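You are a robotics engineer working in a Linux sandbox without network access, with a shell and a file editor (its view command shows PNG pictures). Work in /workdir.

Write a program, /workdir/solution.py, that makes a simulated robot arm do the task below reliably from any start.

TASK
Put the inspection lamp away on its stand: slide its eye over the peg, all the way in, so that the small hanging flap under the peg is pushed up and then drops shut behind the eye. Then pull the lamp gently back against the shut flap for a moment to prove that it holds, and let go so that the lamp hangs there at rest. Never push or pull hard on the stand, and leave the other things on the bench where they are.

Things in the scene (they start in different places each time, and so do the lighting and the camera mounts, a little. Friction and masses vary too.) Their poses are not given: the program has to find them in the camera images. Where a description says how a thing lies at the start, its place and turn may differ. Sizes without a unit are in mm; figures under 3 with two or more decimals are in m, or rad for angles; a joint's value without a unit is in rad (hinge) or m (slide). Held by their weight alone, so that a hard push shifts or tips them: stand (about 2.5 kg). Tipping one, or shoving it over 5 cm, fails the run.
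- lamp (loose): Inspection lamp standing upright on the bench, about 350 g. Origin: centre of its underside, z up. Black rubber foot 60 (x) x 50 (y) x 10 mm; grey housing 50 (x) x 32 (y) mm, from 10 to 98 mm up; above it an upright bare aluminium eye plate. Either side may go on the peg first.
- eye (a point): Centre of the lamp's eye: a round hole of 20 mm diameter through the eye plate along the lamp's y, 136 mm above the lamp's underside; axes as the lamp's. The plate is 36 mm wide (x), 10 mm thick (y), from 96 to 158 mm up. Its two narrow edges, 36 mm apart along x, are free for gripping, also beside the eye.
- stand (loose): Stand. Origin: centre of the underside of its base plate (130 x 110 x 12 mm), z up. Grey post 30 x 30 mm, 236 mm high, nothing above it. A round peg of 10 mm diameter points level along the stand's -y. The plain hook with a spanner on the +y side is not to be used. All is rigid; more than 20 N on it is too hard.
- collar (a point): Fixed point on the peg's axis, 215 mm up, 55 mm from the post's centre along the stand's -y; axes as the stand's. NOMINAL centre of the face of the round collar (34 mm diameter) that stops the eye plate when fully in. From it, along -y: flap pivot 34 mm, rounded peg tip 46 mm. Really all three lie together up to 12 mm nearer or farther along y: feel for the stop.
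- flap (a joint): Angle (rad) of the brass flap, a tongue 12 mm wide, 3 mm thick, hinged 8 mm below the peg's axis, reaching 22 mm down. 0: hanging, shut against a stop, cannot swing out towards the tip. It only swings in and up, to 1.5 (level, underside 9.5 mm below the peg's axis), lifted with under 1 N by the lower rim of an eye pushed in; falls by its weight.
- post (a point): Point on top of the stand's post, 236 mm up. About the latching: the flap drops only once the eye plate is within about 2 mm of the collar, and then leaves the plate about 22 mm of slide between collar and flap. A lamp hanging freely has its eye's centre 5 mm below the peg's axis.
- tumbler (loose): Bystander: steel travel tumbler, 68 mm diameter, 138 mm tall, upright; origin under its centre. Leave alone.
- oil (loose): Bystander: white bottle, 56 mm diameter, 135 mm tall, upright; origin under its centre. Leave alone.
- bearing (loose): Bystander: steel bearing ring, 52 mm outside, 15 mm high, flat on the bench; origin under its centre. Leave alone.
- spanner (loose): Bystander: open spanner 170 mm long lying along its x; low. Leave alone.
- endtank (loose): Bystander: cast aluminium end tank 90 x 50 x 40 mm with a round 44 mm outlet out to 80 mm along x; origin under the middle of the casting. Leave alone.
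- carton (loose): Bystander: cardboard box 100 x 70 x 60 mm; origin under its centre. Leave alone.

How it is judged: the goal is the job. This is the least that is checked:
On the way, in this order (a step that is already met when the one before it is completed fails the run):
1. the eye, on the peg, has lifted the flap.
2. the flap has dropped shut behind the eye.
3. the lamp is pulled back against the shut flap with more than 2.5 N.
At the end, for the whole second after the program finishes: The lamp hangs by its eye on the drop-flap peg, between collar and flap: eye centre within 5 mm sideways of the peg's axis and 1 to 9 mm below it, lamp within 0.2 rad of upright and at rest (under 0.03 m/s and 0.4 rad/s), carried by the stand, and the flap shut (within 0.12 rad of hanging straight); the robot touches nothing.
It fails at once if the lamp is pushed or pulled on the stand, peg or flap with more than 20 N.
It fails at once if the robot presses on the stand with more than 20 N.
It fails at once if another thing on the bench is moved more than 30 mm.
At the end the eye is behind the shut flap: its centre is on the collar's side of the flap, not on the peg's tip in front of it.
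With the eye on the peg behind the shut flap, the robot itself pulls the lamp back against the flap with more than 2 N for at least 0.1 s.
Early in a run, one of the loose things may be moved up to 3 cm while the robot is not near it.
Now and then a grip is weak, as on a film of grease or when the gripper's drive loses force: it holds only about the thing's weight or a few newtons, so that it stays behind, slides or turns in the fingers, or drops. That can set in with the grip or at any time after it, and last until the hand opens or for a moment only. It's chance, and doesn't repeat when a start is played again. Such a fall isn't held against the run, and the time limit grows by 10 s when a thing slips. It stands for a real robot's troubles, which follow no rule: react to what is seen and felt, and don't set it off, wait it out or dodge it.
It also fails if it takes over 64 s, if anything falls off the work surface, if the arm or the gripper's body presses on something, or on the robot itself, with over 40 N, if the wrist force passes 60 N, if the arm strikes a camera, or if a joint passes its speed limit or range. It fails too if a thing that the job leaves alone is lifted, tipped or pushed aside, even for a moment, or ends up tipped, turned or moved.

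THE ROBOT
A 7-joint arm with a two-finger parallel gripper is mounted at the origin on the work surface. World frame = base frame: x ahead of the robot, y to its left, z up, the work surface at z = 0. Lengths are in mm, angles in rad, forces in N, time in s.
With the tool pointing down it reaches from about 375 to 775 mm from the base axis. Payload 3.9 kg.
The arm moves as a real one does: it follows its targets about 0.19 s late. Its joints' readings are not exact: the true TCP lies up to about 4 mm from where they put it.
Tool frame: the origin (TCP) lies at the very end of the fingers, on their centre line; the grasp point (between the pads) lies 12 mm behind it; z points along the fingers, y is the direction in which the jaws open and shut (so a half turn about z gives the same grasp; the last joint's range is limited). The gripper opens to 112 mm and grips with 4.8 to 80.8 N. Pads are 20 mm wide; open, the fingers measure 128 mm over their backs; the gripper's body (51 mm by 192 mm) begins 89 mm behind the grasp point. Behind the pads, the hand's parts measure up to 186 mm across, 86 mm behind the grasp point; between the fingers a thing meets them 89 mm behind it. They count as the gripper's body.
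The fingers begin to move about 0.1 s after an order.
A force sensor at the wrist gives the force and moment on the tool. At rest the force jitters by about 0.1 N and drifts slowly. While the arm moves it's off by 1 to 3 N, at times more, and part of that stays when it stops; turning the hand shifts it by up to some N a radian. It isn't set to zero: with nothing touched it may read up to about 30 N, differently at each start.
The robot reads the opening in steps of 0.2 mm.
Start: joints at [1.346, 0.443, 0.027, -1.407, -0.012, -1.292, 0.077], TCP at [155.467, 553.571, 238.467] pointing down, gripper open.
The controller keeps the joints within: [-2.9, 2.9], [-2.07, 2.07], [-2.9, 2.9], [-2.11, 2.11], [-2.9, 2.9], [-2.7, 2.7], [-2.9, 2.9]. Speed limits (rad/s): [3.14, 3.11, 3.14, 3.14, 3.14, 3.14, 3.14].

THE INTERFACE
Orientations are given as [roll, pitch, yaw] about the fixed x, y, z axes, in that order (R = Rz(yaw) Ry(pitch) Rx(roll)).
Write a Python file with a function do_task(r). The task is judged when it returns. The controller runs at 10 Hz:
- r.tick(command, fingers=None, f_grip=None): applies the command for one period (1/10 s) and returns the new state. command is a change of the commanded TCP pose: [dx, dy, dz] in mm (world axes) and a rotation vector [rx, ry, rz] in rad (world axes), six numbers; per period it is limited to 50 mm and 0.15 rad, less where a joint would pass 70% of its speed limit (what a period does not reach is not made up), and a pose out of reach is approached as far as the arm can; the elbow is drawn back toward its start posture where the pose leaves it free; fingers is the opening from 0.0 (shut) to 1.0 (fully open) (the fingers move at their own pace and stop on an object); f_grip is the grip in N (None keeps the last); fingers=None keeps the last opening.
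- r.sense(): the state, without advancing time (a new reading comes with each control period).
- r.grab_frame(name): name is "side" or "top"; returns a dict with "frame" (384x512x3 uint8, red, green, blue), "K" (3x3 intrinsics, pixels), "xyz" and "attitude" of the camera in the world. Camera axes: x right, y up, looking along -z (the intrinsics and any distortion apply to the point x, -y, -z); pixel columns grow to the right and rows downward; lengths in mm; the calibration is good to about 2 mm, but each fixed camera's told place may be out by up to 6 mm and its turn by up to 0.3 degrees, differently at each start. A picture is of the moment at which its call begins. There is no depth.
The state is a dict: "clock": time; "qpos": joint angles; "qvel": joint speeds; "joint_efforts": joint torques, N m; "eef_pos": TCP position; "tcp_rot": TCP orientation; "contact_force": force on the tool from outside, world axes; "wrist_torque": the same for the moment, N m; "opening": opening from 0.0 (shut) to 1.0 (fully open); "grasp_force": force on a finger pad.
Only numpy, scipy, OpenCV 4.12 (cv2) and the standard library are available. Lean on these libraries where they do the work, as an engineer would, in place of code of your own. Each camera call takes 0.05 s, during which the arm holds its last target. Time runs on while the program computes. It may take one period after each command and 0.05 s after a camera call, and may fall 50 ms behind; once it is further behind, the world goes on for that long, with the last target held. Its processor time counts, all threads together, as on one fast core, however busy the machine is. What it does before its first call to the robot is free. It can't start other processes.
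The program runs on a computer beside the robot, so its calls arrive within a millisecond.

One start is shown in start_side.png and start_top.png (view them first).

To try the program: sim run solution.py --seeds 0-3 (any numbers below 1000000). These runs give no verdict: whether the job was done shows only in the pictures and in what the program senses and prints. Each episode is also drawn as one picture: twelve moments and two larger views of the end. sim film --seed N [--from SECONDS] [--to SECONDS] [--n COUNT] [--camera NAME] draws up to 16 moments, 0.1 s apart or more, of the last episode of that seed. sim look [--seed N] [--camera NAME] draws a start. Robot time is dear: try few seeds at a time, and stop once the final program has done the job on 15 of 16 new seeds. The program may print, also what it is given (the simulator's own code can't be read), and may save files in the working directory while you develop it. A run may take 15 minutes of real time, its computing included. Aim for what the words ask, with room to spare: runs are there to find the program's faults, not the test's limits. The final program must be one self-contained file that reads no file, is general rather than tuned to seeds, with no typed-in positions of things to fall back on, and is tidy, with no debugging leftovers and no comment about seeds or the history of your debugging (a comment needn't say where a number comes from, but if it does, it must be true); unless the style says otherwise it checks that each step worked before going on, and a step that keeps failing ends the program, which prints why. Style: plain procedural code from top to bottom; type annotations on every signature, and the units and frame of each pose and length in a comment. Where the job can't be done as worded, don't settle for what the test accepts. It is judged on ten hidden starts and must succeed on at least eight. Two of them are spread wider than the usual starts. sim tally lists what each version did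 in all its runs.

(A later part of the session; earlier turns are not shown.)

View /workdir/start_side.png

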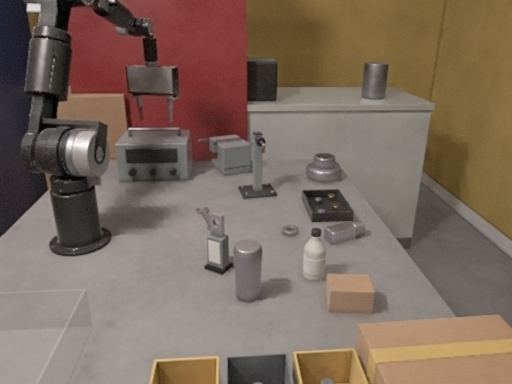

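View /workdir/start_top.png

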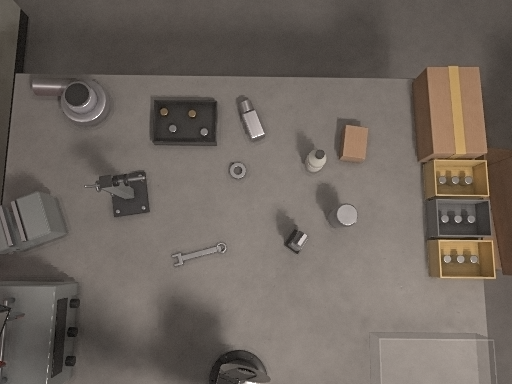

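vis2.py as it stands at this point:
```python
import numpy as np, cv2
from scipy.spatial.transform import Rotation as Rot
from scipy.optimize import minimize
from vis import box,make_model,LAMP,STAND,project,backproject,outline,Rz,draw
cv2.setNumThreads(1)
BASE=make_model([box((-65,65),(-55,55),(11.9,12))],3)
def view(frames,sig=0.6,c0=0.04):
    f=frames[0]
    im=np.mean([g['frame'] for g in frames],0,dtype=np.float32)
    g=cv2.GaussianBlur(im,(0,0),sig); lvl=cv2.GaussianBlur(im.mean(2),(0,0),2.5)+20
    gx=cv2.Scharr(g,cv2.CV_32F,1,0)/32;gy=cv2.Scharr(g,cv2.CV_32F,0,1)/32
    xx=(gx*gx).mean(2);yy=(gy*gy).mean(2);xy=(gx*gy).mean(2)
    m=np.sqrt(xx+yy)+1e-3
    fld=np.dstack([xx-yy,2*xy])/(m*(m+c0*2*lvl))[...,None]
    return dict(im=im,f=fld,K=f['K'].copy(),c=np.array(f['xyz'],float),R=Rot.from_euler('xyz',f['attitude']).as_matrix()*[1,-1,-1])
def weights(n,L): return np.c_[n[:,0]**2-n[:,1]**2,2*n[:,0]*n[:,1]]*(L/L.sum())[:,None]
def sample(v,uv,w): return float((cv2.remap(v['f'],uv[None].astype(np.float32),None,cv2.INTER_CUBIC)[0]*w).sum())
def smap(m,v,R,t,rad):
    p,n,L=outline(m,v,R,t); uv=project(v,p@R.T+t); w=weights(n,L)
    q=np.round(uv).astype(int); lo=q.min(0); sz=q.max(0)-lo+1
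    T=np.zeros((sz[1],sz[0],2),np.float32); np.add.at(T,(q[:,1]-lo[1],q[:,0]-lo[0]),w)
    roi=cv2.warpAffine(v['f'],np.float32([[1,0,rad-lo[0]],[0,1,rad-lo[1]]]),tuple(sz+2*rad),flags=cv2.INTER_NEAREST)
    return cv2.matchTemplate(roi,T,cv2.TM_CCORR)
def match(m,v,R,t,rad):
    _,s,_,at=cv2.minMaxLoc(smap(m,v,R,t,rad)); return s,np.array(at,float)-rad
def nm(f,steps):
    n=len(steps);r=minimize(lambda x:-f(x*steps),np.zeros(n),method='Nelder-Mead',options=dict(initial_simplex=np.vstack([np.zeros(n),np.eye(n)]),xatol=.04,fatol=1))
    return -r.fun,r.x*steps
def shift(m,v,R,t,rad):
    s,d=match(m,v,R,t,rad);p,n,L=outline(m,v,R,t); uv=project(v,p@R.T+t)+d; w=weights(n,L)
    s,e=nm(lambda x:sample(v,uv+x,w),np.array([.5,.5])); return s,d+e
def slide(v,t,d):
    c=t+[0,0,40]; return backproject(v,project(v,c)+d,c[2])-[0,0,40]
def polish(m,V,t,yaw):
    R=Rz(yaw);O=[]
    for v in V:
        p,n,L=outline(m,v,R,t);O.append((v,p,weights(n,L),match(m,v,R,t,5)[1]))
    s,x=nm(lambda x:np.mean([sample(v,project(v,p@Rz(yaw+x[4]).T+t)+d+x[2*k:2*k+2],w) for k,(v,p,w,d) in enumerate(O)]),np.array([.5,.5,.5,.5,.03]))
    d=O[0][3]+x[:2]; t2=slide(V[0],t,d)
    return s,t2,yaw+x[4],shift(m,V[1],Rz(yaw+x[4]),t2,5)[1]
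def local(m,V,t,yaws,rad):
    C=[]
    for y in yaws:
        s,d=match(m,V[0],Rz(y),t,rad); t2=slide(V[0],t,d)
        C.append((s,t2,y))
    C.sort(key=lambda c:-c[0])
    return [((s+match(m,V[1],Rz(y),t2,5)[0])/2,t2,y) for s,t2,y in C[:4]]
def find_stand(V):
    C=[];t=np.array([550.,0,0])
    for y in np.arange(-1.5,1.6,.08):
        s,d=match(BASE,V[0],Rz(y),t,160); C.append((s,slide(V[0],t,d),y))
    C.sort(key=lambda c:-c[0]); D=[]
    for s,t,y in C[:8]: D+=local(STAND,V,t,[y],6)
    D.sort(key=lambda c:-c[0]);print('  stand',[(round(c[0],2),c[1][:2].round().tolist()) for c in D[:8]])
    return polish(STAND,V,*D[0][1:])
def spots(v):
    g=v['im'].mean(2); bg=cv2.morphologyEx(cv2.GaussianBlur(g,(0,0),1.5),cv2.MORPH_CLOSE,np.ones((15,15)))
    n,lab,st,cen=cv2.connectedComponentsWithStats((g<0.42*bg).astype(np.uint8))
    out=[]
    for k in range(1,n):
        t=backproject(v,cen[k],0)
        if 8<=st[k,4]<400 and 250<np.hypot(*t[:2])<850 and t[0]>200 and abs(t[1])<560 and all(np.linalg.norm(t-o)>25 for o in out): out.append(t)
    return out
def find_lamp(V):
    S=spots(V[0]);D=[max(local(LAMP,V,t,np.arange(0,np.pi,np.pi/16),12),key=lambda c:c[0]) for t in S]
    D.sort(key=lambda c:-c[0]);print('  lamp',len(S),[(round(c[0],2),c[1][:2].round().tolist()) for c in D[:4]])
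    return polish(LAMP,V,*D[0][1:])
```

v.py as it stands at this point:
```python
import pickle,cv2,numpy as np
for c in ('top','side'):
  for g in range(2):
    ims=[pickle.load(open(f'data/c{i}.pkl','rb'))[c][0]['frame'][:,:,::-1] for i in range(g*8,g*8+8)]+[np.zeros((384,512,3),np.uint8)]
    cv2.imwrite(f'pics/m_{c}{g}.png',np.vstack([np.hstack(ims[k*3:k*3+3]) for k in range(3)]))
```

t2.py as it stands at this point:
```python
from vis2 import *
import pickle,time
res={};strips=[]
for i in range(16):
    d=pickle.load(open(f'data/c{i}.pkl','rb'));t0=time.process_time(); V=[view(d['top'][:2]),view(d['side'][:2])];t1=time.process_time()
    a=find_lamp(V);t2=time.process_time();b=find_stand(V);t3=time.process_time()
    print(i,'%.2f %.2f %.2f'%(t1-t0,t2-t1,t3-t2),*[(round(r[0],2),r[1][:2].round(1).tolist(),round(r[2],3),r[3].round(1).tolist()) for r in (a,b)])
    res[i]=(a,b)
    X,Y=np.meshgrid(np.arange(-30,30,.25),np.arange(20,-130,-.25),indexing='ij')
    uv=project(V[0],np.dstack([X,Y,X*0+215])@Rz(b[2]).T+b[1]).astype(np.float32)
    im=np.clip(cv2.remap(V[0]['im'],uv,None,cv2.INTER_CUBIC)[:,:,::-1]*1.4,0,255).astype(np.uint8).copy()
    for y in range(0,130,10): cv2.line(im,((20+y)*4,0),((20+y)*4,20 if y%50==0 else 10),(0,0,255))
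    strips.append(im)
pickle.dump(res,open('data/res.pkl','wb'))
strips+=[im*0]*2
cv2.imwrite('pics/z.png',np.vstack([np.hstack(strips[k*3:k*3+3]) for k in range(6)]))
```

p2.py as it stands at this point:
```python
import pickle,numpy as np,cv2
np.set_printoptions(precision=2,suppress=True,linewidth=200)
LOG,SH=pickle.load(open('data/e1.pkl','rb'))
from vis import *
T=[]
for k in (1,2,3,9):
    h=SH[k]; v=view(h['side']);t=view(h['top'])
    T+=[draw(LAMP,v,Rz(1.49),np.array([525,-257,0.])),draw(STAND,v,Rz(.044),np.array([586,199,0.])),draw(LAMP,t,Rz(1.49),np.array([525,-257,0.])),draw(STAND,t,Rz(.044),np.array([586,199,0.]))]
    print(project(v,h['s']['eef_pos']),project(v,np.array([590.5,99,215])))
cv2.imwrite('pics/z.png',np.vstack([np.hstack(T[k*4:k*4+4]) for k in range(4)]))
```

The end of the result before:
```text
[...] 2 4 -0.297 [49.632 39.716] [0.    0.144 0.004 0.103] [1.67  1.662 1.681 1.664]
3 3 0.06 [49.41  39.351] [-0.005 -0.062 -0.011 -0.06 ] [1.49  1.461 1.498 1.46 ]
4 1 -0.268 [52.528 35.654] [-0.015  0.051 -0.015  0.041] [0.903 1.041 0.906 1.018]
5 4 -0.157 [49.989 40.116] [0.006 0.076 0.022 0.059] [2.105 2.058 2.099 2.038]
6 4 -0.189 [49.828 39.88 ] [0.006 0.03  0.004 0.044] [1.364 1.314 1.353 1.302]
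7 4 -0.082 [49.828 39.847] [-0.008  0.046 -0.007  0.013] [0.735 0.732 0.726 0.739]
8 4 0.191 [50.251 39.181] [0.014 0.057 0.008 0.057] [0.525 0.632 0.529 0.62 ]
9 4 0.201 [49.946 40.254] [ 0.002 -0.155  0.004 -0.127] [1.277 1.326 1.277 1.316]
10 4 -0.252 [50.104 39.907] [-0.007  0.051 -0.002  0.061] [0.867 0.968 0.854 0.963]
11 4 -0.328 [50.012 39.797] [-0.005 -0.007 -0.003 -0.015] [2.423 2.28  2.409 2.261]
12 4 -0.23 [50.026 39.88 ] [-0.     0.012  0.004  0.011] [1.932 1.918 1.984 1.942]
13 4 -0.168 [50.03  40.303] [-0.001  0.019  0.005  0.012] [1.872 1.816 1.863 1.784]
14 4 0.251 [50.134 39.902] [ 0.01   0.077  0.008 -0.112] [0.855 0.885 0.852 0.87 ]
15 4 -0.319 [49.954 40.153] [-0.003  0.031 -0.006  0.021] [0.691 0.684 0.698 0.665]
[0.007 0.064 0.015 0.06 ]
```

```bash
cd /workdir; cat > part1.py <<'E'
"""Hang the inspection lamp on the drop-flap peg of its stand.

Lengths are in mm, angles in rad, forces in N and times in s. Poses are in the world (base)
frame unless a comment names another. Pixels are (column, row).

The lamp, the stand and the hand's body are boxes of known size, found by matching their edges
in the two cameras. The hand serves to calibrate the cameras against the arm wherever it is about
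to work. The last millimetres onto the peg are done by feel.
"""
from dataclasses import dataclass
from typing import Any, Callable, NamedTuple

import cv2
import numpy as np
from numpy.lib.stride_tricks import sliding_window_view
from scipy.optimize import minimize
from scipy.spatial.transform import Rotation

Array = np.ndarray
UP = np.array([0.0, 0.0, 1.0])

# Shapes, as boxes [lowest corner, highest corner] in mm, each in its own frame (hand: tool frame).
LAMP_BOXES = [[(-30, -25, 0), (30, 25, 10)], [(-25, -16, 10), (25, 16, 98)],
              [(-18, -5, 98), (18, 5, 158)]]
STAND_BOXES = [[(-65, -55, 0), (65, 55, 12)], [(-15, -15, 12), (15, 15, 236)]]
HAND_BOXES = [[(-25.5, -90, -202.5), (25.5, 90, -107)], [(-25.5, -96, -202.5), (25.5, 96, -101)]]

EYE = np.array([0.0, 0.0, 136.0])  # mm, lamp frame
PLATE_WIDTH = 36.0                 # mm, along the lamp's x
PLATE_HALF = 5.0                   # mm, half the plate's thickness
PEG_HEIGHT = 215.0                 # mm, stand frame
COLLAR_NOMINAL = 55.0              # mm from the post's centre, along the stand's -y
COLLAR_SPREAD = 12.0               # mm either way
PEG_LENGTH = 46.0                  # mm from the collar to the tip
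FULL_OPENING = 112.0               # mm


class Failure(Exception):
    """A step did not work; the message says which and why."""


class Pose(NamedTuple):
    xyz: Array  # mm, world
    rot: Array  # 3x3, own frame to world


class Model(NamedTuple):
    boxes: Array   # mm, own frame
    points: Array  # mm, own frame: samples along the boxes' edges
    dirs: Array    # unit direction of the edge at each sample, own frame
    edges: Array   # number of the edge that each sample is on


class View(NamedTuple):
    grey: Array     # brightness
    slope: Array    # brightness gradient relative to the local level
    grain: Array    # edge direction as (cos, sin) of its double angle, short where the edge is weak
    focal: float    # pixels
    centre: Array   # pixels, principal point
    camera: Pose    # mm, world; axes right, down, ahead


class Outline(NamedTuple):
    points: Array   # mm, own frame: the visible edge samples
    normals: Array  # unit normals of the edges in the picture
    weights: Array  # each sample's share of the outline's length in the picture
    edges: Array    # number of the edge that each sample is on


# ---------------------------------------------------------------- geometry

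def turn(axis: str, angle: float) -> Array:
    """Rotation matrix for `angle` (rad) about the named axis."""
    return Rotation.from_rotvec(angle * np.eye(3)["xyz".index(axis)]).as_matrix()


def wrap(angle: float, period: float = 2 * np.pi) -> float:
    """The angle (rad) nearest to zero that differs by whole periods."""
    return (angle + period / 2) % period - period / 2


def heading(vector: Array) -> float:
    """Angle (rad) of a world vector about the vertical."""
    return float(np.arctan2(vector[1], vector[0]))


def place(pose: Pose, points: Array) -> Array:
    """Points (mm) from the pose's own frame to the world."""
    return np.asarray(points) @ pose.rot.T + pose.xyz


def make_model(boxes: list, spacing: float) -> Model:
    """Sample every edge of the boxes each `spacing` mm."""
    points, dirs, edges = [], [], []
    for low, high in np.array(boxes, float):
        for axis in range(3):
            count = round((high[axis] - low[axis]) / spacing)
            along = low[axis] + (np.arange(count) + 0.5) * (high[axis] - low[axis]) / count
            for first, second in ((low, low), (low, high), (high, low), (high, high)):
                line = np.empty((count, 3))
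                line[:, axis] = along
                line[:, axis - 1], line[:, axis - 2] = first[axis - 1], second[axis - 2]
                edges.append(np.full(count, len(points)))
                points.append(line)
                dirs.append(np.tile(np.eye(3)[axis], (count, 1)))
    return Model(np.array(boxes, float), np.vstack(points), np.vstack(dirs), np.concatenate(edges))


def part_of(model: Model, keep: Array) -> Model:
    """The model with only some of its edge samples."""
    return Model(model.boxes, model.points[keep], model.dirs[keep], model.edges[keep])


LAMP = make_model(LAMP_BOXES, 4.0)
STAND = make_model(STAND_BOXES, 4.0)
STAND_BASE = part_of(STAND, (STAND.points[:, 2] == 12) & (np.abs(STAND.points).max(1) > 15))
HAND = make_model(HAND_BOXES, 4.0)
HAND_ENDS = part_of(HAND, np.abs(HAND.points[:, 1]) > 50)  # the wrist hides the rest from above


# ---------------------------------------------------------------- matching models to pictures

def take_view(robot: Any, name: str) -> View:
    """Take a picture and work out its edge maps."""
    shot = robot.grab_frame(name)
    smooth = cv2.GaussianBlur(shot["frame"].astype(np.float32), (0, 0), 0.65)
    mean = np.full((1, 3), 1 / 3, np.float32)
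    grey = cv2.transform(smooth, mean)
    level = cv2.GaussianBlur(grey, (0, 0), 3.0) + 20
    gx, gy = (cv2.Scharr(smooth, cv2.CV_32F, *order, scale=1 / 32) for order in ((1, 0), (0, 1)))
    xx, yy, xy, sx, sy = (cv2.transform(a, mean) for a in (gx * gx, gy * gy, gx * gy, gx, gy))
    size = np.sqrt(xx + yy) + 1e-3
    scale = 1 / (size * (size + 0.08 * level))
    rot = Rotation.from_euler("xyz", shot["attitude"]).as_matrix() * [1, -1, -1]
    matrix = np.asarray(shot["K"])
    return View(grey, cv2.merge([sx / level, sy / level]), cv2.merge([(xx - yy) * scale, 2 * xy * scale]),
                matrix[0, 0], matrix[:2, 2], Pose(np.asarray(shot["xyz"], float), rot))


def project(view: View, points: Array) -> Array:
    """World points (mm) to pixels."""
    local = (points - view.camera.xyz) @ view.camera.rot
    return local[..., :2] / local[..., 2:] * view.focal + view.centre


def point_at_height(view: View, pixel: Array, height: float) -> Array:
    """The world point (mm) seen at a pixel, given its height (mm)."""
    ray = view.camera.rot @ np.append((pixel - view.centre) / view.focal, 1.0)
    return view.camera.xyz + ray * (height - view.camera.xyz[2]) / ray[2]


def pixel_rates(view: View, point: Array) -> Array:
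    """Pixels per mm (2x3) as a world point moves along the world's axes."""
    return (project(view, point + np.eye(3)) - project(view, point)).T


def sample(image: Array, pixels: Array) -> Array:
    """Values of an image at an (n, 2) or (m, n, 2) array of pixels."""
    grid = pixels.reshape(-1, *pixels.shape[-2:]).astype(np.float32)
    return cv2.remap(image, grid, None, cv2.INTER_CUBIC).reshape(pixels.shape[:-1] + image.shape[2:])


def outline(model: Model, view: View, pose: Pose) -> Outline:
    """The edges that the model, at this pose, does not itself hide from the camera."""
    rays = (view.camera.xyz - pose.xyz) @ pose.rot - model.points + 1e-6
    low, high = ((model.boxes[:, k, None] + inset - model.points) / rays for k, inset in ((0, 0.2), (1, -0.2)))
    enter, leave = np.minimum(low, high).max(-1), np.maximum(low, high).min(-1)
    seen = part_of(model, ~(leave > np.maximum(enter, 0)).any(0))
    along = project(view, place(pose, seen.points + seen.dirs)) - project(view, place(pose, seen.points))
    length = np.linalg.norm(along, axis=1) + 1e-9
    return Outline(seen.points, along[:, ::-1] * [-1, 1] / length[:, None], length / length.sum(), seen.edges)


def correlate(image: Array, pixels: Array, pattern: Array, radius: int, stride: int = 1) -> tuple[float, Array]:
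    """Score and whole-pixel shift at which a two-channel image best matches a sparse pattern."""
    pixels = np.round(pixels).astype(int)
    corner = pixels.min(0) - radius
    size = pixels.max(0) + radius + 1 - corner
    patch = cv2.warpAffine(image, np.column_stack([np.eye(2), -corner]), tuple(size), flags=cv2.INTER_NEAREST)
    windows = sliding_window_view(patch.transpose(2, 0, 1).copy(), (2 * radius + 1,) * 2, axis=(1, 2))
    columns, rows = (pixels - pixels.min(0)).T
    scores = np.tensordot(pattern.T.astype(np.float32), windows[:, rows, columns, ::stride, ::stride], 2)
    _, best, _, where = cv2.minMaxLoc(scores)
    return best, np.array(where, float) * stride - radius


def coarse_match(model: Model, view: View, pose: Pose, radius: int, stride: int = 1) -> tuple[float, Array]:
    """Score (about 0.4 for a good match) and pixel shift of the model's best match near a pose."""
    line = outline(model, view, pose)
    nx, ny = line.normals.T
    pattern = np.column_stack([nx * nx - ny * ny, 2 * nx * ny]) * line.weights[:, None]
    return correlate(view.grain, project(view, place(pose, line.points)), pattern, radius, stride)


def fine_match(model: Model, view: View, pose: Pose, radius: int, spins: tuple = ()) -> tuple[float, Array, float]:
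    """Coarse score, sub-pixel shift and turn about the vertical (rad) of the match near a pose.

    The turn is sought from each of `spins` (rad), and held at zero if there are none. Each edge
    counts with one polarity along its length, so that thin lines beside it can't skew the fit.
    """
    fits = []
    for spin in spins or (0.0,):
        start = Pose(pose.xyz, turn("z", spin) @ pose.rot)
        score, shift = coarse_match(model, view, start, radius)
        line = outline(model, view, start)
        pixels = project(view, place(start, line.points))
        swing = project(view, place(Pose(pose.xyz, turn("z", 0.04) @ start.rot), line.points)) - pixels
        shares = np.bincount(line.edges, line.weights) + 1e-9

        def cost(x: Array) -> float:
            across = (sample(view.slope, pixels + shift + x[:2] + swing * x[2:].sum()) * line.normals).sum(1)
            contrast = np.abs(np.bincount(line.edges, across * line.weights)) / shares
            return -float(shares @ (contrast / (contrast + 0.1)))

        count = 3 if spins else 2
        simplex = np.vstack([np.zeros(count), 0.5 * np.eye(count)])
        found = minimize(cost, simplex[0], method="Nelder-Mead",
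                         options={"initial_simplex": simplex, "xatol": 0.03, "fatol": 1.0})
        fits.append((found.fun, score, shift + found.x[:2], spin + 0.04 * found.x[2:].sum()))
    return min(fits, key=lambda fit: fit[0])[1:]


def slide(view: View, pose: Pose, shift: Array) -> Pose:
    """The pose moved level with the bench so that its picture shifts by `shift` pixels."""
    anchor = pose.xyz + 40 * UP
    return Pose(pose.xyz + point_at_height(view, project(view, anchor) + shift, anchor[2]) - anchor, pose.rot)


def best_of(model: Model, top: View, side: View, guesses: list[Pose], radius: int) -> tuple[float, Pose]:
    """Score in both views, and pose, of the best match within `radius` pixels of any guess."""
    tries = sorted(((*coarse_match(model, top, guess, radius), guess) for guess in guesses), key=lambda t: -t[0])
    found = [(score, slide(top, guess, shift)) for score, shift, guess in tries[:4]]
    return max((((score + coarse_match(model, side, pose, 5)[0]) / 2, pose) for score, pose in found),
               key=lambda item: item[0])


def refine_yaw(model: Model, views: list[View], pose: Pose) -> Pose:
    """The pose with its turn about the vertical fitted in the given views."""
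    spin = np.mean([fine_match(model, view, pose, 5, (-0.06, 0.0, 0.06))[2] for view in views])
    return Pose(pose.xyz, turn("z", spin) @ pose.rot)


def triangulate(model: Model, top: View, side: View, pose: Pose) -> Pose:
    """The pose with its place fitted in both views; the side view, nearly along the peg, counts more."""
    rates, shifts = [], []
    for view, weight in ((top, 1.0), (side, 2.0)):
        line = outline(model, view, pose)
        rates.append(weight * pixel_rates(view, place(pose, line.weights @ line.points)))
        shifts.append(weight * fine_match(model, view, pose, 7)[1])
    return Pose(pose.xyz + np.linalg.lstsq(np.vstack(rates), np.concatenate(shifts), rcond=None)[0], pose.rot)


def shifted(view: View, shift: Array) -> View:
    """The view with a calibration shift (pixels) applied."""
    return view._replace(centre=view.centre + shift)


def has_moved(model: Model, pose: Pose, before: View, now: View) -> bool:
    """Whether the thing seen at `pose` in an earlier picture is elsewhere in a new one."""
    line = outline(model, before, pose)
    pixels = np.round(project(before, place(pose, line.points)))
    squash: Callable[[Array], Array] = lambda slope: slope / (np.abs(slope) + 0.1)
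    pattern = squash(sample(before.slope, pixels)) * line.weights[:, None]
    return bool(correlate(squash(now.slope), pixels, pattern, 14)[1].any())


# ---------------------------------------------------------------- finding things

MIN_MATCH = 0.27


def find_stand(top: View, side: View) -> Pose:
    """The stand's pose. Of its two like sides, the peg is taken to be on the side camera's."""
    middle = point_at_height(top, top.centre, 0.0)
    bases = []
    for yaw in np.arange(-1.5, 1.6, 0.1):
        guess = Pose(middle, turn("z", yaw))
        score, shift = coarse_match(STAND_BASE, top, guess, 170, 2)
        bases.append((score, slide(top, guess, shift)))
    bases.sort(key=lambda item: -item[0])
    score, pose = best_of(STAND, top, side, [pose for _, pose in bases[:10]], 6)
    if score < MIN_MATCH:
        raise Failure(f"the stand was not found (best match {score:.2f})")
    return refine_yaw(STAND, [top], pose)


def find_collar(top: View, stand: Pose) -> float:
    """Distance (mm) of the collar's face from the post's centre, from the ends of the shiny peg."""
    out = np.arange(30.0, 130.0)   # mm along the stand's -y
    across = np.arange(-12.0, 13.0)  # mm along the stand's x
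    grid = np.stack(np.broadcast_arrays(across[:, None], -out, PEG_HEIGHT), -1)
    strip = np.log(sample(top.grey, project(top, place(stand, grid))).clip(0) + 20)
    middle = strip[6:-6].max(0)
    ridge = np.minimum(middle - strip[:6].min(0), middle - strip[-6:].min(0))
    scores = {}
    for collar in np.arange(COLLAR_NOMINAL - COLLAR_SPREAD, COLLAR_NOMINAL + COLLAR_SPREAD + 1):
        tip = collar + PEG_LENGTH - 1
        mean: Callable[[Array, float, float], float] = lambda a, lo, hi: a[(out > lo) & (out <= hi)].mean()
        scores[collar] = (mean(ridge, tip - 8, tip) - mean(ridge, tip, tip + 8)
                          + mean(strip[9:-9].mean(0), collar + 1, collar + 7) - mean(strip[9:-9].mean(0), collar - 5, collar + 1))
    return float(max(scores, key=scores.get))


def dark_spots(top: View, stand: Pose) -> list[Array]:
    """Places (mm, world) within reach, darkest first, that could be the lamp's black foot."""
    ratio = top.grey / cv2.morphologyEx(cv2.GaussianBlur(top.grey, (0, 0), 1.5), cv2.MORPH_CLOSE, np.ones((15, 15)))
    rows, columns = np.nonzero((ratio < 0.65) & (ratio == cv2.erode(ratio, np.ones((11, 11)))))
    spots = [point_at_height(top, np.array([columns[k], rows[k]]), 0.0) for k in np.argsort(ratio[rows, columns])]
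    return [spot for spot in spots if 280 < np.linalg.norm(spot) < 820 and abs(heading(spot)) < 1.1
            and np.abs((spot - stand.xyz) @ stand.rot).max() > 70]


def find_upright_lamp(top: View, side: View, stand: Pose) -> Pose | None:
    """The pose of the lamp if it stands on the bench."""
    best_score, best_pose = MIN_MATCH, None
    for spot in dark_spots(top, stand):
        guesses = [Pose(spot, turn("z", yaw)) for yaw in np.arange(0, np.pi, np.pi / 14)]
        score, pose = best_of(LAMP, top, side, guesses, 14)
        if score > best_score:
            best_score, best_pose = score, pose
        if score > MIN_MATCH + 0.05:
            break
    if best_pose is None:
        return None
    guesses = [Pose(best_pose.xyz, turn("z", spin) @ best_pose.rot) for spin in np.arange(-0.15, 0.16, 0.05)]
    return refine_yaw(LAMP, [top, side], best_of(LAMP, top, side, guesses, 3)[1])
E
cat > dev.py <<'E'
import numpy as np, cv2, pickle
class Fake:
    def __init__(s,d): s.d=d
    def grab_frame(s,n): return s.d[n][0]
def draw(S,m,v,pose,sh=0,half=42,z=5):
    l=S.outline(m,v,pose); uv=S.project(v,S.place(pose,l.points))+sh
    c=np.round((uv.min(0)+uv.max(0))/2).astype(int)
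    im=cv2.getRectSubPix(np.clip(v.grey*1.4,0,255).astype(np.uint8),(2*half+1,2*half+1),(float(c[0]),float(c[1])))
    im=cv2.cvtColor(cv2.resize(im,None,fx=z,fy=z,interpolation=cv2.INTER_CUBIC),cv2.COLOR_GRAY2BGR)
    for q in (uv-c+half+.5)*z-.5: cv2.circle(im,(int(round(q[0])),int(round(q[1]))),1,(0,0,255),-1)
    return im
E
cat > t6.py <<'E'
import part1 as S, time
from dev import *
np.set_printoptions(precision=2,suppress=True,linewidth=200)
for i in range(16):
    f=Fake(pickle.load(open(f'data/c{i}.pkl','rb')));t0=time.process_time()
    top,side=S.take_view(f,'top'),S.take_view(f,'side');t1=time.process_time()
    st=S.find_stand(top,side);t2=time.process_time();l=S.find_upright_lamp(top,side,st);t3=time.process_time()
    st=S.slide(top,st,S.fine_match(S.STAND,top,st,4)[1])
    print(i,'%.2f %.2f %.2f'%(t1-t0,t2-t1,t3-t2),st.xyz,'%.3f'%S.heading(st.rot[:,0]),S.find_collar(top,st),l.xyz,'%.3f'%S.heading(l.rot[:,0]),len(S.dark_spots(top,st)),'%.2f'%S.best_of(S.LAMP,top,side,[l],2)[0])
LOG,SH=pickle.load(open('data/e1.pkl','rb'))
for h in SH:
    f=Fake(h);p=S.Pose(h['s']['eef_pos'],S.Rotation.from_euler('xyz',h['s']['tcp_rot']).as_matrix())
    a=S.fine_match(S.HAND_ENDS,S.take_view(f,'top'),p,7);b=S.fine_match(S.HAND,S.take_view(f,'side'),p,7)
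    print(p.xyz,'%.2f %.2f'%(a[0],b[0]),a[1],b[1])
E
export OMP_NUM_THREADS=1 OPENBLAS_NUM_THREADS=1; python3 t6.py
```

```text
0 0.06 4.83 0.85 [529.79 198.96   0.  ] -0.341 60.0 [ 534.42 -115.76    0.  ] 0.561 38 0.33
1 0.02 0.66 0.06 [588.78 360.42   0.  ] 0.276 48.0 [559.86 -29.04   0.  ] 1.762 38 0.41
2 0.02 0.62 0.06 [581.54 210.17   0.  ] -0.295 53.0 [ 678.41 -117.25    0.  ] 1.656 38 0.44
3 0.02 0.66 0.11 [585.17 200.09   0.  ] 0.052 43.0 [ 525.37 -257.83    0.  ] 1.483 50 0.38
4 0.02 0.64 0.18 [557.76 301.98   0.  ] -0.289 53.0 [ 403.54 -343.49    0.  ] 0.954 44 0.41
5 0.03 0.80 0.15 [479.95 356.52   0.  ] -0.157 44.0 [ 582.83 -298.58    0.  ] 2.086 36 0.44
6 0.02 0.80 0.10 [560.9  366.45   0.  ] -0.189 46.0 [ 465.6  -213.25    0.  ] 1.329 50 0.42
7 0.02 0.75 0.06 [444.53 165.22   0.  ] -0.090 62.0 [602.49 -97.95   0.  ] 0.722 32 0.39
8 0.02 0.91 0.07 [504.69 286.45   0.  ] 0.199 62.0 [664.47 -76.38   0.  ] 0.570 37 0.39
9 0.02 0.60 0.11 [548.71 119.64   0.  ] 0.196 57.0 [474.51  -4.04   0.  ] 1.299 31 0.37
10 0.02 0.68 0.07 [586.9  201.95   0.  ] -0.260 51.0 [ 553.13 -306.57    0.  ] 0.884 34 0.38
11 0.02 0.66 0.09 [498.23 341.2    0.  ] -0.345 45.0 [ 397.35 -180.19    0.  ] 2.362 44 0.36
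12 0.02 0.86 0.07 [626.49 340.94   0.  ] -0.231 49.0 [ 440.34 -384.98    0.  ] 1.930 39 0.36
13 0.02 3.27 0.09 [596.49 285.57   0.  ] -0.168 48.0 [557.37 -81.25   0.  ] 1.845 37 0.35
14 0.02 1.22 0.07 [470.53 172.21   0.  ] 0.266 57.0 [ 392.76 -345.97    0.  ] 0.872 58 0.41
15 0.02 2.22 0.16 [600.81 239.01   0.  ] -0.323 54.0 [ 467.66 -173.42    0.  ] 0.690 42 0.40
[450.4   -0.95 300.46] 0.24 0.52 [ 1.96 -0.15] [ 0.41 -3.55]
[ 449.68 -100.09  198.82] 0.28 0.54 [ 1.56 -0.22] [ 0.1  -0.13]
[ 525.41 -257.32  202.89] 0.41 0.55 [ 2.99 -0.2 ] [ 0.05 -0.86]
[ 525.55 -257.34  123.37] 0.37 0.44 [ 2.82 -0.11] [ 0.49 -0.55]
[ 525.68 -257.35  123.89] 0.36 0.44 [2.92 0.48] [ 0.45 -0.25]
[ 525.42 -257.2   299.51] 0.41 0.60 [ 3.54 -0.7 ] [ 0.23 -1.09]
[592.91  50.52 299.56] 0.39 0.60 [ 0.95 -1.34] [1.91 2.08]
[592.92  49.81 199.96] 0.33 0.48 [ 2.3  -1.04] [0.09 0.27]
[593.67  49.8  229.82] 0.38 0.55 [ 2.71 -0.96] [1.38 0.14]
[591.84  91.78 230.14] 0.39 0.50 [ 2.82 -1.51] [1.81 0.25]
```

```bash
cd /workdir; python3 - <<'E'
s=open('part1.py').read()
s=s.replace('''HAND_BOXES = [[(-25.5, -90, -202.5), (25.5, 90, -107)], [(-25.5, -96, -202.5), (25.5, 96, -101)]]
''','''HAND_BOXES = [[(-25, -90, -202.5), (25, 90, -107)],  # the light casing; the other three are black
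              [(-25, -96, -202.5), (25, -90, -101)], [(-25, 90, -202.5), (25, 96, -101)],
              [(-25, -90, -107), (25, 90, -101)]]
''')
s=s.replace('''HAND = make_model(HAND_BOXES, 4.0)
HAND_ENDS = part_of(HAND, np.abs(HAND.points[:, 1]) > 50)  # the wrist hides the rest from above
''','''HAND = make_model(HAND_BOXES, 2.0)
''')
s=s.replace('''def outline(model: Model, view: View, pose: Pose) -> Outline:
    """The edges that the model, at this pose, does not itself hide from the camera."""
    rays = (view.camera.xyz - pose.xyz) @ pose.rot - model.points + 1e-6
    low, high = ((model.boxes[:, k, None] + inset - model.points) / rays for k, inset in ((0, 0.2), (1, -0.2)))
    enter, leave = np.minimum(low, high).max(-1), np.maximum(low, high).min(-1)
    seen = part_of(model, ~(leave > np.maximum(enter, 0)).any(0))
''','''def ray_hits(boxes: Array, view: View, pose: Pose, points: Array) -> Array:
    """For each box and point (mm, own frame): the share of the way from the camera to the point
    at which the line of sight enters the box, or infinity."""
    camera = (view.camera.xyz - pose.xyz) @ pose.rot
    low, high = ((boxes[:, k, None] - camera) / (points - camera + 1e-6) for k in (0, 1))
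    enter, leave = np.minimum(low, high).max(-1), np.maximum(low, high).min(-1)
    return np.where(leave > enter, enter, np.inf)


def outline(model: Model, view: View, pose: Pose) -> Outline:
    """The edges that the model, at this pose, does not itself hide from the camera."""
    seen = part_of(model, ray_hits(model.boxes + [[0.2], [-0.2]], view, pose, model.points).min(0) > 1)
''')
s=s.replace('''    scores = np.tensordot(pattern.T.astype(np.float32), windows[:, rows, columns, ::stride, ::stride], 2)
''','''    pattern = pattern.T.astype(np.float32)
    batch = max(1, 20000 * stride ** 2 // radius ** 2)
    scores = sum(np.tensordot(pattern[:, k:k + batch], windows[:, rows[k:k + batch], columns[k:k + batch], ::stride, ::stride], 2)
                 for k in range(0, len(rows), batch))
''')
s=s.replace('''
        count = 3 if spins else 2
        simplex = np.vstack([np.zeros(count), 0.5 * np.eye(count)])
        found = minimize(cost, simplex[0], method="Nelder-Mead",
                         options={"initial_simplex": simplex, "xatol": 0.03, "fatol": 1.0})
        fits.append((found.fun, score, shift + found.x[:2], spin + 0.04 * found.x[2:].sum()))
''','''
        x = descend(cost, 3 if spins else 2)
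        fits.append((cost(x), score, shift + x[:2], spin + 0.04 * x[2:].sum()))
''')
s=s.replace('''def fine_match(''','''def descend(cost: Callable[[Array], float], count: int) -> Array:
    """The local minimum near zero of a cost over `count` numbers of about a pixel each."""
    simplex = np.vstack([np.zeros(count), 0.5 * np.eye(count)])
    options = {"initial_simplex": simplex, "xatol": 0.03, "fatol": 1.0}
    return minimize(cost, simplex[0], method="Nelder-Mead", options=options).x


def fine_match(''')
s=s.replace('''def shifted(''','''def squash(slope: Array) -> Array:
    """Gradients limited to unit length, so that no one edge outweighs the others."""
    return slope / (np.hypot(slope[..., :1], slope[..., 1:]) + 0.15)


def hand_shift(view: View, tool: Pose) -> tuple[float, Array]:
    """Score and pixel shift of the hand's black end caps from where the arm's readings put them."""
    line = outline(part_of(HAND, np.abs(HAND.points[:, 1]) > 70), view, tool)
    aside = 0.7 * line.normals @ view.camera.rot[:, :2].T @ tool.rot  # mm, tool frame
    black = [ray_hits(HAND.boxes, view, tool, line.points + step).argmin(0) > 0 for step in (-aside, aside)]
    weights = line.weights * (black[0].astype(float) - black[1])
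    pattern = line.normals * weights[:, None] / np.abs(weights).sum()
    pixels = project(view, place(tool, line.points))
    score, shift = correlate(squash(view.slope), pixels, pattern, 8)
    return score, shift + descend(lambda x: -(squash(sample(view.slope, pixels + shift + x)) * pattern).sum(), 2)


def shifted(''')
s=s.replace('''    squash: Callable[[Array], Array] = lambda slope: slope / (np.abs(slope) + 0.1)
''','')
open('part1.py','w').write(s)
s=open('t6.py').read()
s=s.replace("S.fine_match(S.HAND_ENDS,S.take_view(f,'top'),p,7)","S.hand_shift(S.take_view(f,'top'),p)").replace("S.fine_match(S.HAND,S.take_view(f,'side'),p,7)","S.hand_shift(S.take_view(f,'side'),p)")
open('t6.py','w').write(s)
E
export OMP_NUM_THREADS=1 OPENBLAS_NUM_THREADS=1; python3 t6.py
```

```text
0 0.04 0.45 0.80 [529.79 198.96   0.  ] -0.341 60.0 [ 534.42 -115.76    0.  ] 0.561 38 0.33
1 0.05 0.42 0.10 [588.78 360.42   0.  ] 0.276 48.0 [559.86 -29.04   0.  ] 1.762 38 0.41
2 0.02 0.56 0.10 [581.54 210.17   0.  ] -0.295 53.0 [ 678.41 -117.25    0.  ] 1.656 38 0.44
3 0.02 0.73 0.16 [585.17 200.09   0.  ] 0.052 43.0 [ 525.37 -257.83    0.  ] 1.483 50 0.38
4 0.02 0.41 0.14 [557.76 301.98   0.  ] -0.289 53.0 [ 403.54 -343.49    0.  ] 0.954 44 0.41
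5 0.06 0.41 0.09 [479.95 356.52   0.  ] -0.157 44.0 [ 582.83 -298.58    0.  ] 2.086 36 0.44
6 0.02 0.41 0.06 [560.9  366.45   0.  ] -0.189 46.0 [ 465.6  -213.25    0.  ] 1.329 50 0.42
7 0.05 0.41 0.06 [444.53 165.22   0.  ] -0.090 62.0 [602.49 -97.95   0.  ] 0.722 32 0.39
8 0.02 0.43 0.07 [504.69 286.45   0.  ] 0.199 62.0 [664.47 -76.38   0.  ] 0.570 37 0.39
9 0.03 0.42 0.11 [548.71 119.64   0.  ] 0.196 57.0 [474.51  -4.04   0.  ] 1.299 31 0.37
10 0.02 0.42 0.07 [586.9  201.95   0.  ] -0.260 51.0 [ 553.13 -306.57    0.  ] 0.884 34 0.38
11 0.03 0.38 0.08 [498.23 341.2    0.  ] -0.345 45.0 [ 397.35 -180.19    0.  ] 2.362 44 0.36
12 0.02 0.39 0.09 [626.49 340.94   0.  ] -0.231 49.0 [ 440.34 -384.98    0.  ] 1.930 39 0.36
13 0.04 0.43 0.08 [596.49 285.57   0.  ] -0.168 48.0 [557.37 -81.25   0.  ] 1.845 37 0.35
14 0.02 0.40 0.06 [470.53 172.21   0.  ] 0.266 57.0 [ 392.76 -345.97    0.  ] 0.872 58 0.41
15 0.02 0.39 0.15 [600.81 239.01   0.  ] -0.323 54.0 [ 467.66 -173.42    0.  ] 0.690 42 0.40
[450.4   -0.95 300.46] 0.27 0.59 [ 2.38 -0.41] [0.4  0.46]
[ 449.68 -100.09  198.82] 0.45 0.49 [ 2.52 -0.33] [ 0.27 -0.26]
[ 525.41 -257.32  202.89] 0.30 0.60 [ 3.14 -0.42] [-0.4  -0.16]
[ 525.55 -257.34  123.37] 0.32 0.52 [ 3.01 -0.36] [-0.27 -0.39]
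[ 525.68 -257.35  123.89] 0.33 0.53 [ 2.97 -0.35] [-0.29 -0.44]
[ 525.42 -257.2   299.51] 0.23 0.63 [ 3.52 -0.59] [-0.17 -0.3 ]
[592.91  50.52 299.56] 0.38 0.43 [ 2.64 -1.82] [0.5  0.19]
[592.92  49.81 199.96] 0.38 0.38 [ 2.56 -1.02] [0.63 0.2 ]
[593.67  49.8  229.82] 0.35 0.38 [ 2.94 -1.16] [ 0.49 -0.16]
[591.84  91.78 230.14] 0.28 0.40 [ 2.79 -1.19] [0.33 0.24]
```

```bash
cd /workdir; cat > part2.py <<'E'


# ---------------------------------------------------------------- moving the arm

TRAVEL_HEIGHT = 285.0  # mm, TCP: the fingers clear the post, and a held lamp clears the bystanders
TRAVEL_SPEED = 380.0   # mm/s, peak
TURN_SPEED = 1.3       # rad/s, peak


@dataclass
class Arm:
    robot: Any
    xyz: Array         # mm, world: commanded TCP
    yaw: float         # rad: commanded turn of the tool about the vertical, not wrapped
    tilt: float = 0.0  # rad: commanded lean of the tool about its jaw axis


def tool_rotation(yaw: float, tilt: float) -> Array:
    """Tool frame to world, for a tool that points down but for `tilt` (rad) about the jaw axis."""
    return turn("z", yaw) @ turn("y", tilt) @ turn("x", np.pi)


def tool_pose(arm: Arm) -> Pose:
    """The TCP's pose as the joints read it."""
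    state = arm.robot.sense()
    return Pose(np.array(state["eef_pos"]), Rotation.from_euler("xyz", state["tcp_rot"]).as_matrix())


def opening(arm: Arm) -> float:
    """Gap between the pads (mm)."""
    return arm.robot.sense()["opening"] * FULL_OPENING


def step(arm: Arm, xyz: Array, yaw: float | None = None, tilt: float | None = None) -> dict:
    """Command a TCP pose (mm, rad; world) for one period."""
    yaw, tilt = arm.yaw if yaw is None else yaw, arm.tilt if tilt is None else tilt
    spin = Rotation.from_matrix(tool_rotation(yaw, tilt) @ tool_rotation(arm.yaw, arm.tilt).T).as_rotvec()
    state = arm.robot.tick([*(xyz - arm.xyz), *spin])
    arm.xyz, arm.yaw, arm.tilt = np.array(xyz), yaw, tilt
    return state


def hold(arm: Arm, periods: int) -> Array:
    """Stay put; returns the mean wrist force (N, world) over the later half of the wait."""
    return np.mean([step(arm, arm.xyz)["contact_force"] for _ in range(periods)][periods // 2:], axis=0)


def set_fingers(arm: Arm, gap: float, force: float | None = None) -> None:
    """Order an opening (mm) and a grip (N)."""
    arm.robot.tick([0.0] * 6, fingers=gap / FULL_OPENING, f_grip=force)


def move(arm: Arm, xyz: Array, yaw: float | None = None, speed: float = TRAVEL_SPEED, tilt: float | None = None) -> None:
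    """Ease the TCP to a pose (mm, rad; world), swinging about the base so as to stay within reach."""
    start = np.array([np.hypot(*arm.xyz[:2]), heading(arm.xyz), arm.xyz[2], arm.yaw, arm.tilt])
    end = np.array([np.hypot(*xyz[:2]), heading(xyz), xyz[2], arm.yaw if yaw is None else yaw,
                    arm.tilt if tilt is None else tilt])
    span = np.abs(end - start)
    length = np.linalg.norm([span[0], span[1] * max(start[0], end[0]), span[2]])
    duration = 1.5 * max(length / speed, np.hypot(*span[3:]) / TURN_SPEED, abs((end - start) @ [0, 1, 0, -1, 0]) / 1.8)
    for u in np.linspace(0, 1, max(int(np.ceil(10 * duration)), 4) + 1)[1:]:
        radius, bearing, height, yaw, tilt = start + (end - start) * u * u * (3 - 2 * u)
        step(arm, np.array([radius * np.cos(bearing), radius * np.sin(bearing), height]), yaw, tilt)


def settle(arm: Arm, tolerance: float = 1.0) -> None:
    """Wait until the TCP is still and within `tolerance` (mm) of its target, or a second has passed."""
    for _ in range(10):
        before = tool_pose(arm).xyz
        now = step(arm, arm.xyz)["eef_pos"]
        if np.linalg.norm(now - before) < tolerance / 2 and np.linalg.norm(now - arm.xyz) < tolerance:
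            return
    if np.linalg.norm(now - arm.xyz) > 8:
        raise Failure(f"the arm did not reach {np.round(arm.xyz)}")


def above(xyz: Array, height: float) -> Array:
    """The point (mm, world) at `height` on the vertical through another."""
    return np.array([xyz[0], xyz[1], height])
E
cat > part3x.py <<'E'

def cal(arm):
    tool=tool_pose(arm); V=[take_view(arm.robot,n) for n in('top','side')]
    H=[hand_shift(v,tool) for v in V]; print('cal',tool.xyz.round(1),[(round(a,2),b.round(2)) for a,b in H])
    return V,[h[1] for h in H]
def do_task(r):
    s=r.sense(); arm=Arm(r,np.array(s['eef_pos']),float(s['tcp_rot'][2]))
    top,side=take_view(r,'top'),take_view(r,'side')
    stand=find_stand(top,side); lamp=find_upright_lamp(top,side,stand)
    set_fingers(arm,62); move(arm,above(arm.xyz,TRAVEL_HEIGHT))
    sy=heading(stand.rot[:,0]); fy=sy+np.pi/2
    gy=fy+wrap(heading(lamp.rot[:,0])+np.pi/2-fy+.5,np.pi)-.5
    move(arm,above(lamp.xyz,TRAVEL_HEIGHT),gy); move(arm,above(lamp.xyz,178)); settle(arm)
    V,sh=cal(arm); print('moved',has_moved(LAMP,triangulate(LAMP,top,side,lamp),side,V[1]))
    L=triangulate(LAMP,shifted(top,sh[0]),shifted(side,sh[1]),lamp); print('lamp',lamp.xyz,L.xyz)
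    fwd=tool_rotation(gy,0)[:,0]
    g=L.xyz+116*UP-5*fwd
    move(arm,g+55*UP); move(arm,g,speed=150); settle(arm); f0=hold(arm,2); r.tag='close'
    set_fingers(arm,0,60); hold(arm,8); print('open',opening(arm)); r.tag='lift'
    tp=tool_pose(arm); R=tp.rot.T@turn('z',gy-np.pi/2); o=(L.xyz-tp.xyz)@tp.rot; print('inhand',o); o[1]=0
    move(arm,above(arm.xyz,TRAVEL_HEIGHT)); r.tag='carry'
    S=triangulate(STAND,shifted(top,sh[0]),shifted(side,sh[1]),stand); c=find_collar(shifted(top,sh[0]),S); print('stand',S.xyz,c)
    at=lambda S,x,d,z: place(S,[x,-(c+PEG_LENGTH+PLATE_HALF+d),PEG_HEIGHT+z])-tool_rotation(fy,0)@(o+R@EYE)
    move(arm,above(at(S,0,70,0),TRAVEL_HEIGHT),fy); move(arm,above(at(S,0,22,0),TRAVEL_HEIGHT)); move(arm,at(S,0,22,-2),speed=200); settle(arm)
    V,sh=cal(arm); print('moved',has_moved(STAND,triangulate(STAND,top,side,stand),side,V[1]))
    S=triangulate(STAND,shifted(top,sh[0]),shifted(side,sh[1]),stand); print('stand',S.xyz)
    tp=tool_pose(arm); P=Pose(place(tp,o),tp.rot@R); print('lampfit',fine_match(LAMP,shifted(V[1],sh[1]),P,8,(0.,)))
    r.frame=(at(S,0,0,0),S.rot)
    def go(d,v,lim,n,tag):
        r.tag=tag
        for _ in range(n):
            f=(step(arm,arm.xyz+S.rot@np.array(d)*v/10)['contact_force']-f0)@S.rot
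            if -f@d>lim: break
        r.tag=tag+'_hold'; hold(arm,6)
    r.tag='x'; move(arm,at(S,0,5,14),speed=60); settle(arm); f0=hold(arm,4); r.f0=f0
    go([0,1,0],5,3,30,'tip'); r.tag='x'
    move(arm,at(S,0,6,14),speed=60);move(arm,at(S,0,6,-2),speed=60); settle(arm)
    go([0,1,0],10,3,14,'in'); go([1,0,0],5,2,20,'right'); go([-1,0,0],5,2,30,'left')
    r.tag='x';move(arm,at(S,0,-8,-2)); go([0,0,-1],5,2,20,'down')
    go([0,1,0],8,4,60,'slide'); go([0,-1,0],8,4,40,'pull')
    r.tag='rel'; move(arm,arm.xyz+S.rot[:,1]*8,speed=30); hold(arm,4); set_fingers(arm,62); hold(arm,5); move(arm,above(arm.xyz,TRAVEL_HEIGHT),speed=150)
E
cat > harness.py <<'E'

_do=do_task
def do_task(r):
    import pickle,os,traceback
    class W:
        tag='';frame=None;f0=None
        def __init__(s): s.log=[];s.shots=[];s.cmd=np.array(r.sense()['eef_pos'])
        def sense(s): return r.sense()
        def tick(s,c,fingers=None,f_grip=None):
            import sys
            fr=sys._getframe(1);st=[]
            while fr and fr.f_code.co_name!='do_task': st.append(fr.f_code.co_name); fr=fr.f_back
            c,fingers,f_grip=globals().get('inject',lambda s,st,*a:a)(s,st,c,fingers,f_grip)
            o=r.tick(c,fingers=fingers,f_grip=f_grip); s.cmd=s.cmd+np.array(c[:3]); s.log.append(dict(o,cmd=s.cmd,tag=s.tag or '/'.join(st[::-1]))); return o
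        def grab_frame(s,n):
            f=r.grab_frame(n); s.shots.append((n,r.sense(),f)); return f
    w=W()
    try: _do(w)
    except Exception: print(traceback.format_exc())
    print('END t=%.1f'%r.sense()['clock'])
    key='%.0f_%.0f'%tuple(w.shots[0][2]['xyz'][:2]*10); print('log',key)
    pickle.dump(dict(log=w.log,shots=w.shots,frame=w.frame,f0=w.f0),open(f'/workdir/data/r{key}.pkl','wb'))
E
cat > show.py <<'E'
import pickle,sys,numpy as np
np.set_printoptions(precision=1,suppress=True,linewidth=200,sign=' ',floatmode='fixed')
d=pickle.load(open(f'data/r{sys.argv[1]}.pkl','rb')); a,b=float(sys.argv[2]),float(sys.argv[3]); o,R=d['frame'] or (0,np.eye(3)); f0=d['f0'] if d['f0'] is not None else 0
for s in d['log'][::int(sys.argv[4]) if len(sys.argv)>4 else 1]:
    if a<=s['clock']<=b: print('%.1f'%s['clock'],(s['cmd']-o)@R,(s['eef_pos']-o)@R,(s['contact_force']-f0)@R,(s['wrist_torque']@R*100).round().astype(int),'%.1f %.0f'%(s['opening']*112,s['grasp_force']),s['tag'][-34:])
E
cat part1.py part2.py part3x.py harness.py > devrun.py; sim run devrun.py --seeds 4
```

```text
seed 4: stopped at 7.38 s: the force at the wrist passed 60 N (7.38 s, 0.28 s of it while the program computed)
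  peaks (forces smoothed over 0.04 s; joint_speed as a share of its limit): {'wrist_N': 60.64, 'joint_speed': 0.2}
  printed:
    cal [ 678.3 -116.9  176.5] [(0.43, array([1.64, 2.22])), (0.36, array([-0.75, -1.14]))]
    moved True
    lamp [ 678.41067134 -117.25020601    0.        ] [ 685.57293955 -112.7534046    -5.01412548]
seed 4 drawn, picture: /workdir/pics/film_18_4.png
1 run
```

View /workdir/pics/film_18_4.png

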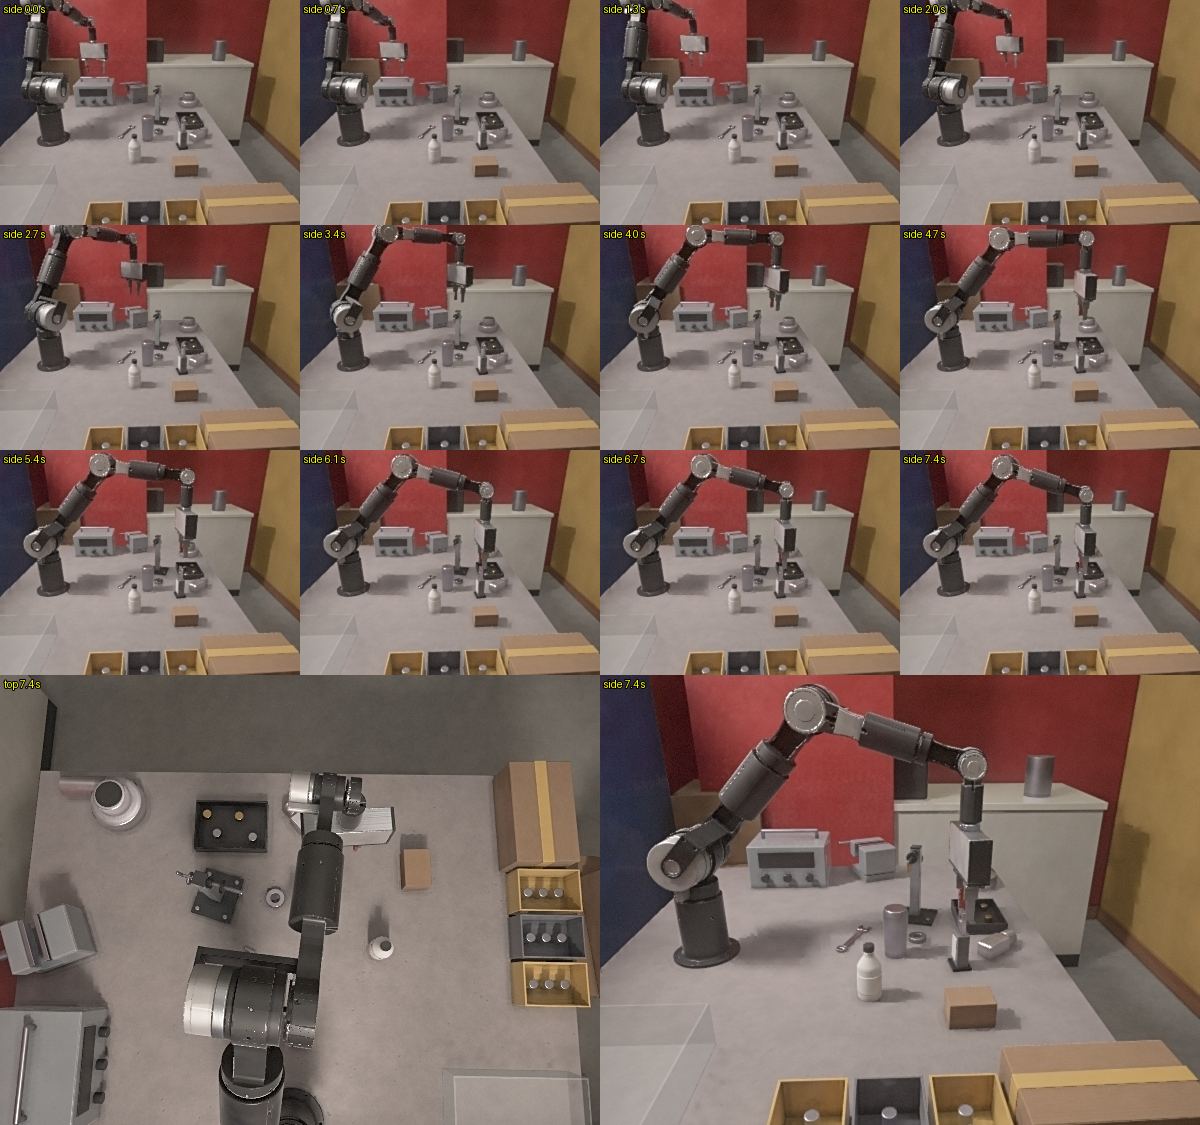

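```bash
cd /workdir; python3 - <<'E'
s=open('part1.py').read()
s=s.replace("pixels = np.round(project(before, place(pose, line.points)))","pixels = np.round(project(before, place(pose, line.points)) + coarse_match(model, before, pose, 7)[1])")
open('part1.py','w').write(s)
s=open('part3x.py').read()
s=s.replace('''    gy=fy+wrap(heading(lamp.rot[:,0])+np.pi/2-fy+.5,np.pi)-.5
    move(arm,above(lamp.xyz,TRAVEL_HEIGHT),gy); move(arm,above(lamp.xyz,178)); settle(arm)
    V,sh=cal(arm); print('moved',has_moved(LAMP,triangulate(LAMP,top,side,lamp),side,V[1]))
''','''    for _ in range(3):
        gy=fy+wrap(heading(lamp.rot[:,0])+np.pi/2-fy+.5,np.pi)-.5
        move(arm,above(lamp.xyz,TRAVEL_HEIGHT),gy); move(arm,above(lamp.xyz,178)); settle(arm)
        V,sh=cal(arm)
        if not has_moved(LAMP,lamp,side,V[1]): break
        print('moved');move(arm,above(arm.xyz,TRAVEL_HEIGHT)); move(arm,turn('z',heading(lamp.xyz)+.55)@[450,0,TRAVEL_HEIGHT]); hold(arm,2)
        top2,side2=take_view(r,'top'),take_view(r,'side'); lamp=find_upright_lamp(top2,side2,stand)
        top0,side0,top,side=top,side,top2,side2
''').replace("r.tag='carry'","r.tag='carry'\n    if 'top0' in dir(): top,side=top0,side0").replace("triangulate(STAND,top,side,stand),side","stand,side")
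open('part3x.py','w').write(s)
E
cat part1.py part2.py part3x.py harness.py > devrun.py; sim run devrun.py --seeds 4
```

```text
seed 4: ran (41.34 s, 0.44 s of it while the program computed)
  peaks (forces smoothed over 0.04 s; joint_speed as a share of its limit): {'wrist_N': 14.88, 'joint_speed': 0.3}
  printed:
    cal [ 678.3 -116.9  176.5] [(0.44, array([1.7 , 2.08])), (0.36, array([-0.82, -1.16]))]
    moved
    cal [ 671.6 -100.8  178.2] [(0.41, array([1.63, 2.24])), (0.35, array([-0.71, -0.8 ]))]
    lamp [ 671.62709959 -101.119899      0.        ] [676.52716316 -97.071556    -4.98310568]
    open 35.518287243532555
    inhand [  4.62748782   1.29623456 115.96048715]
    stand [588.04833117 216.14393197  -3.84862926] 54.0
    cal [549.   90.3 188.9] [(0.2, array([1.19, 0.89])), (0.42, array([-1.3, -1.8]))]
    moved False
    stand [588.63627288 215.37508604  -7.32634243]
    lampfit (0.15664681792259216, array([3.2078805 , 4.18817838]), np.float64(-0.041780797912538734))
    END t=40.0
    log 3562_-352
seed 4 drawn, picture: /workdir/pics/film_19_4.png
1 run
```

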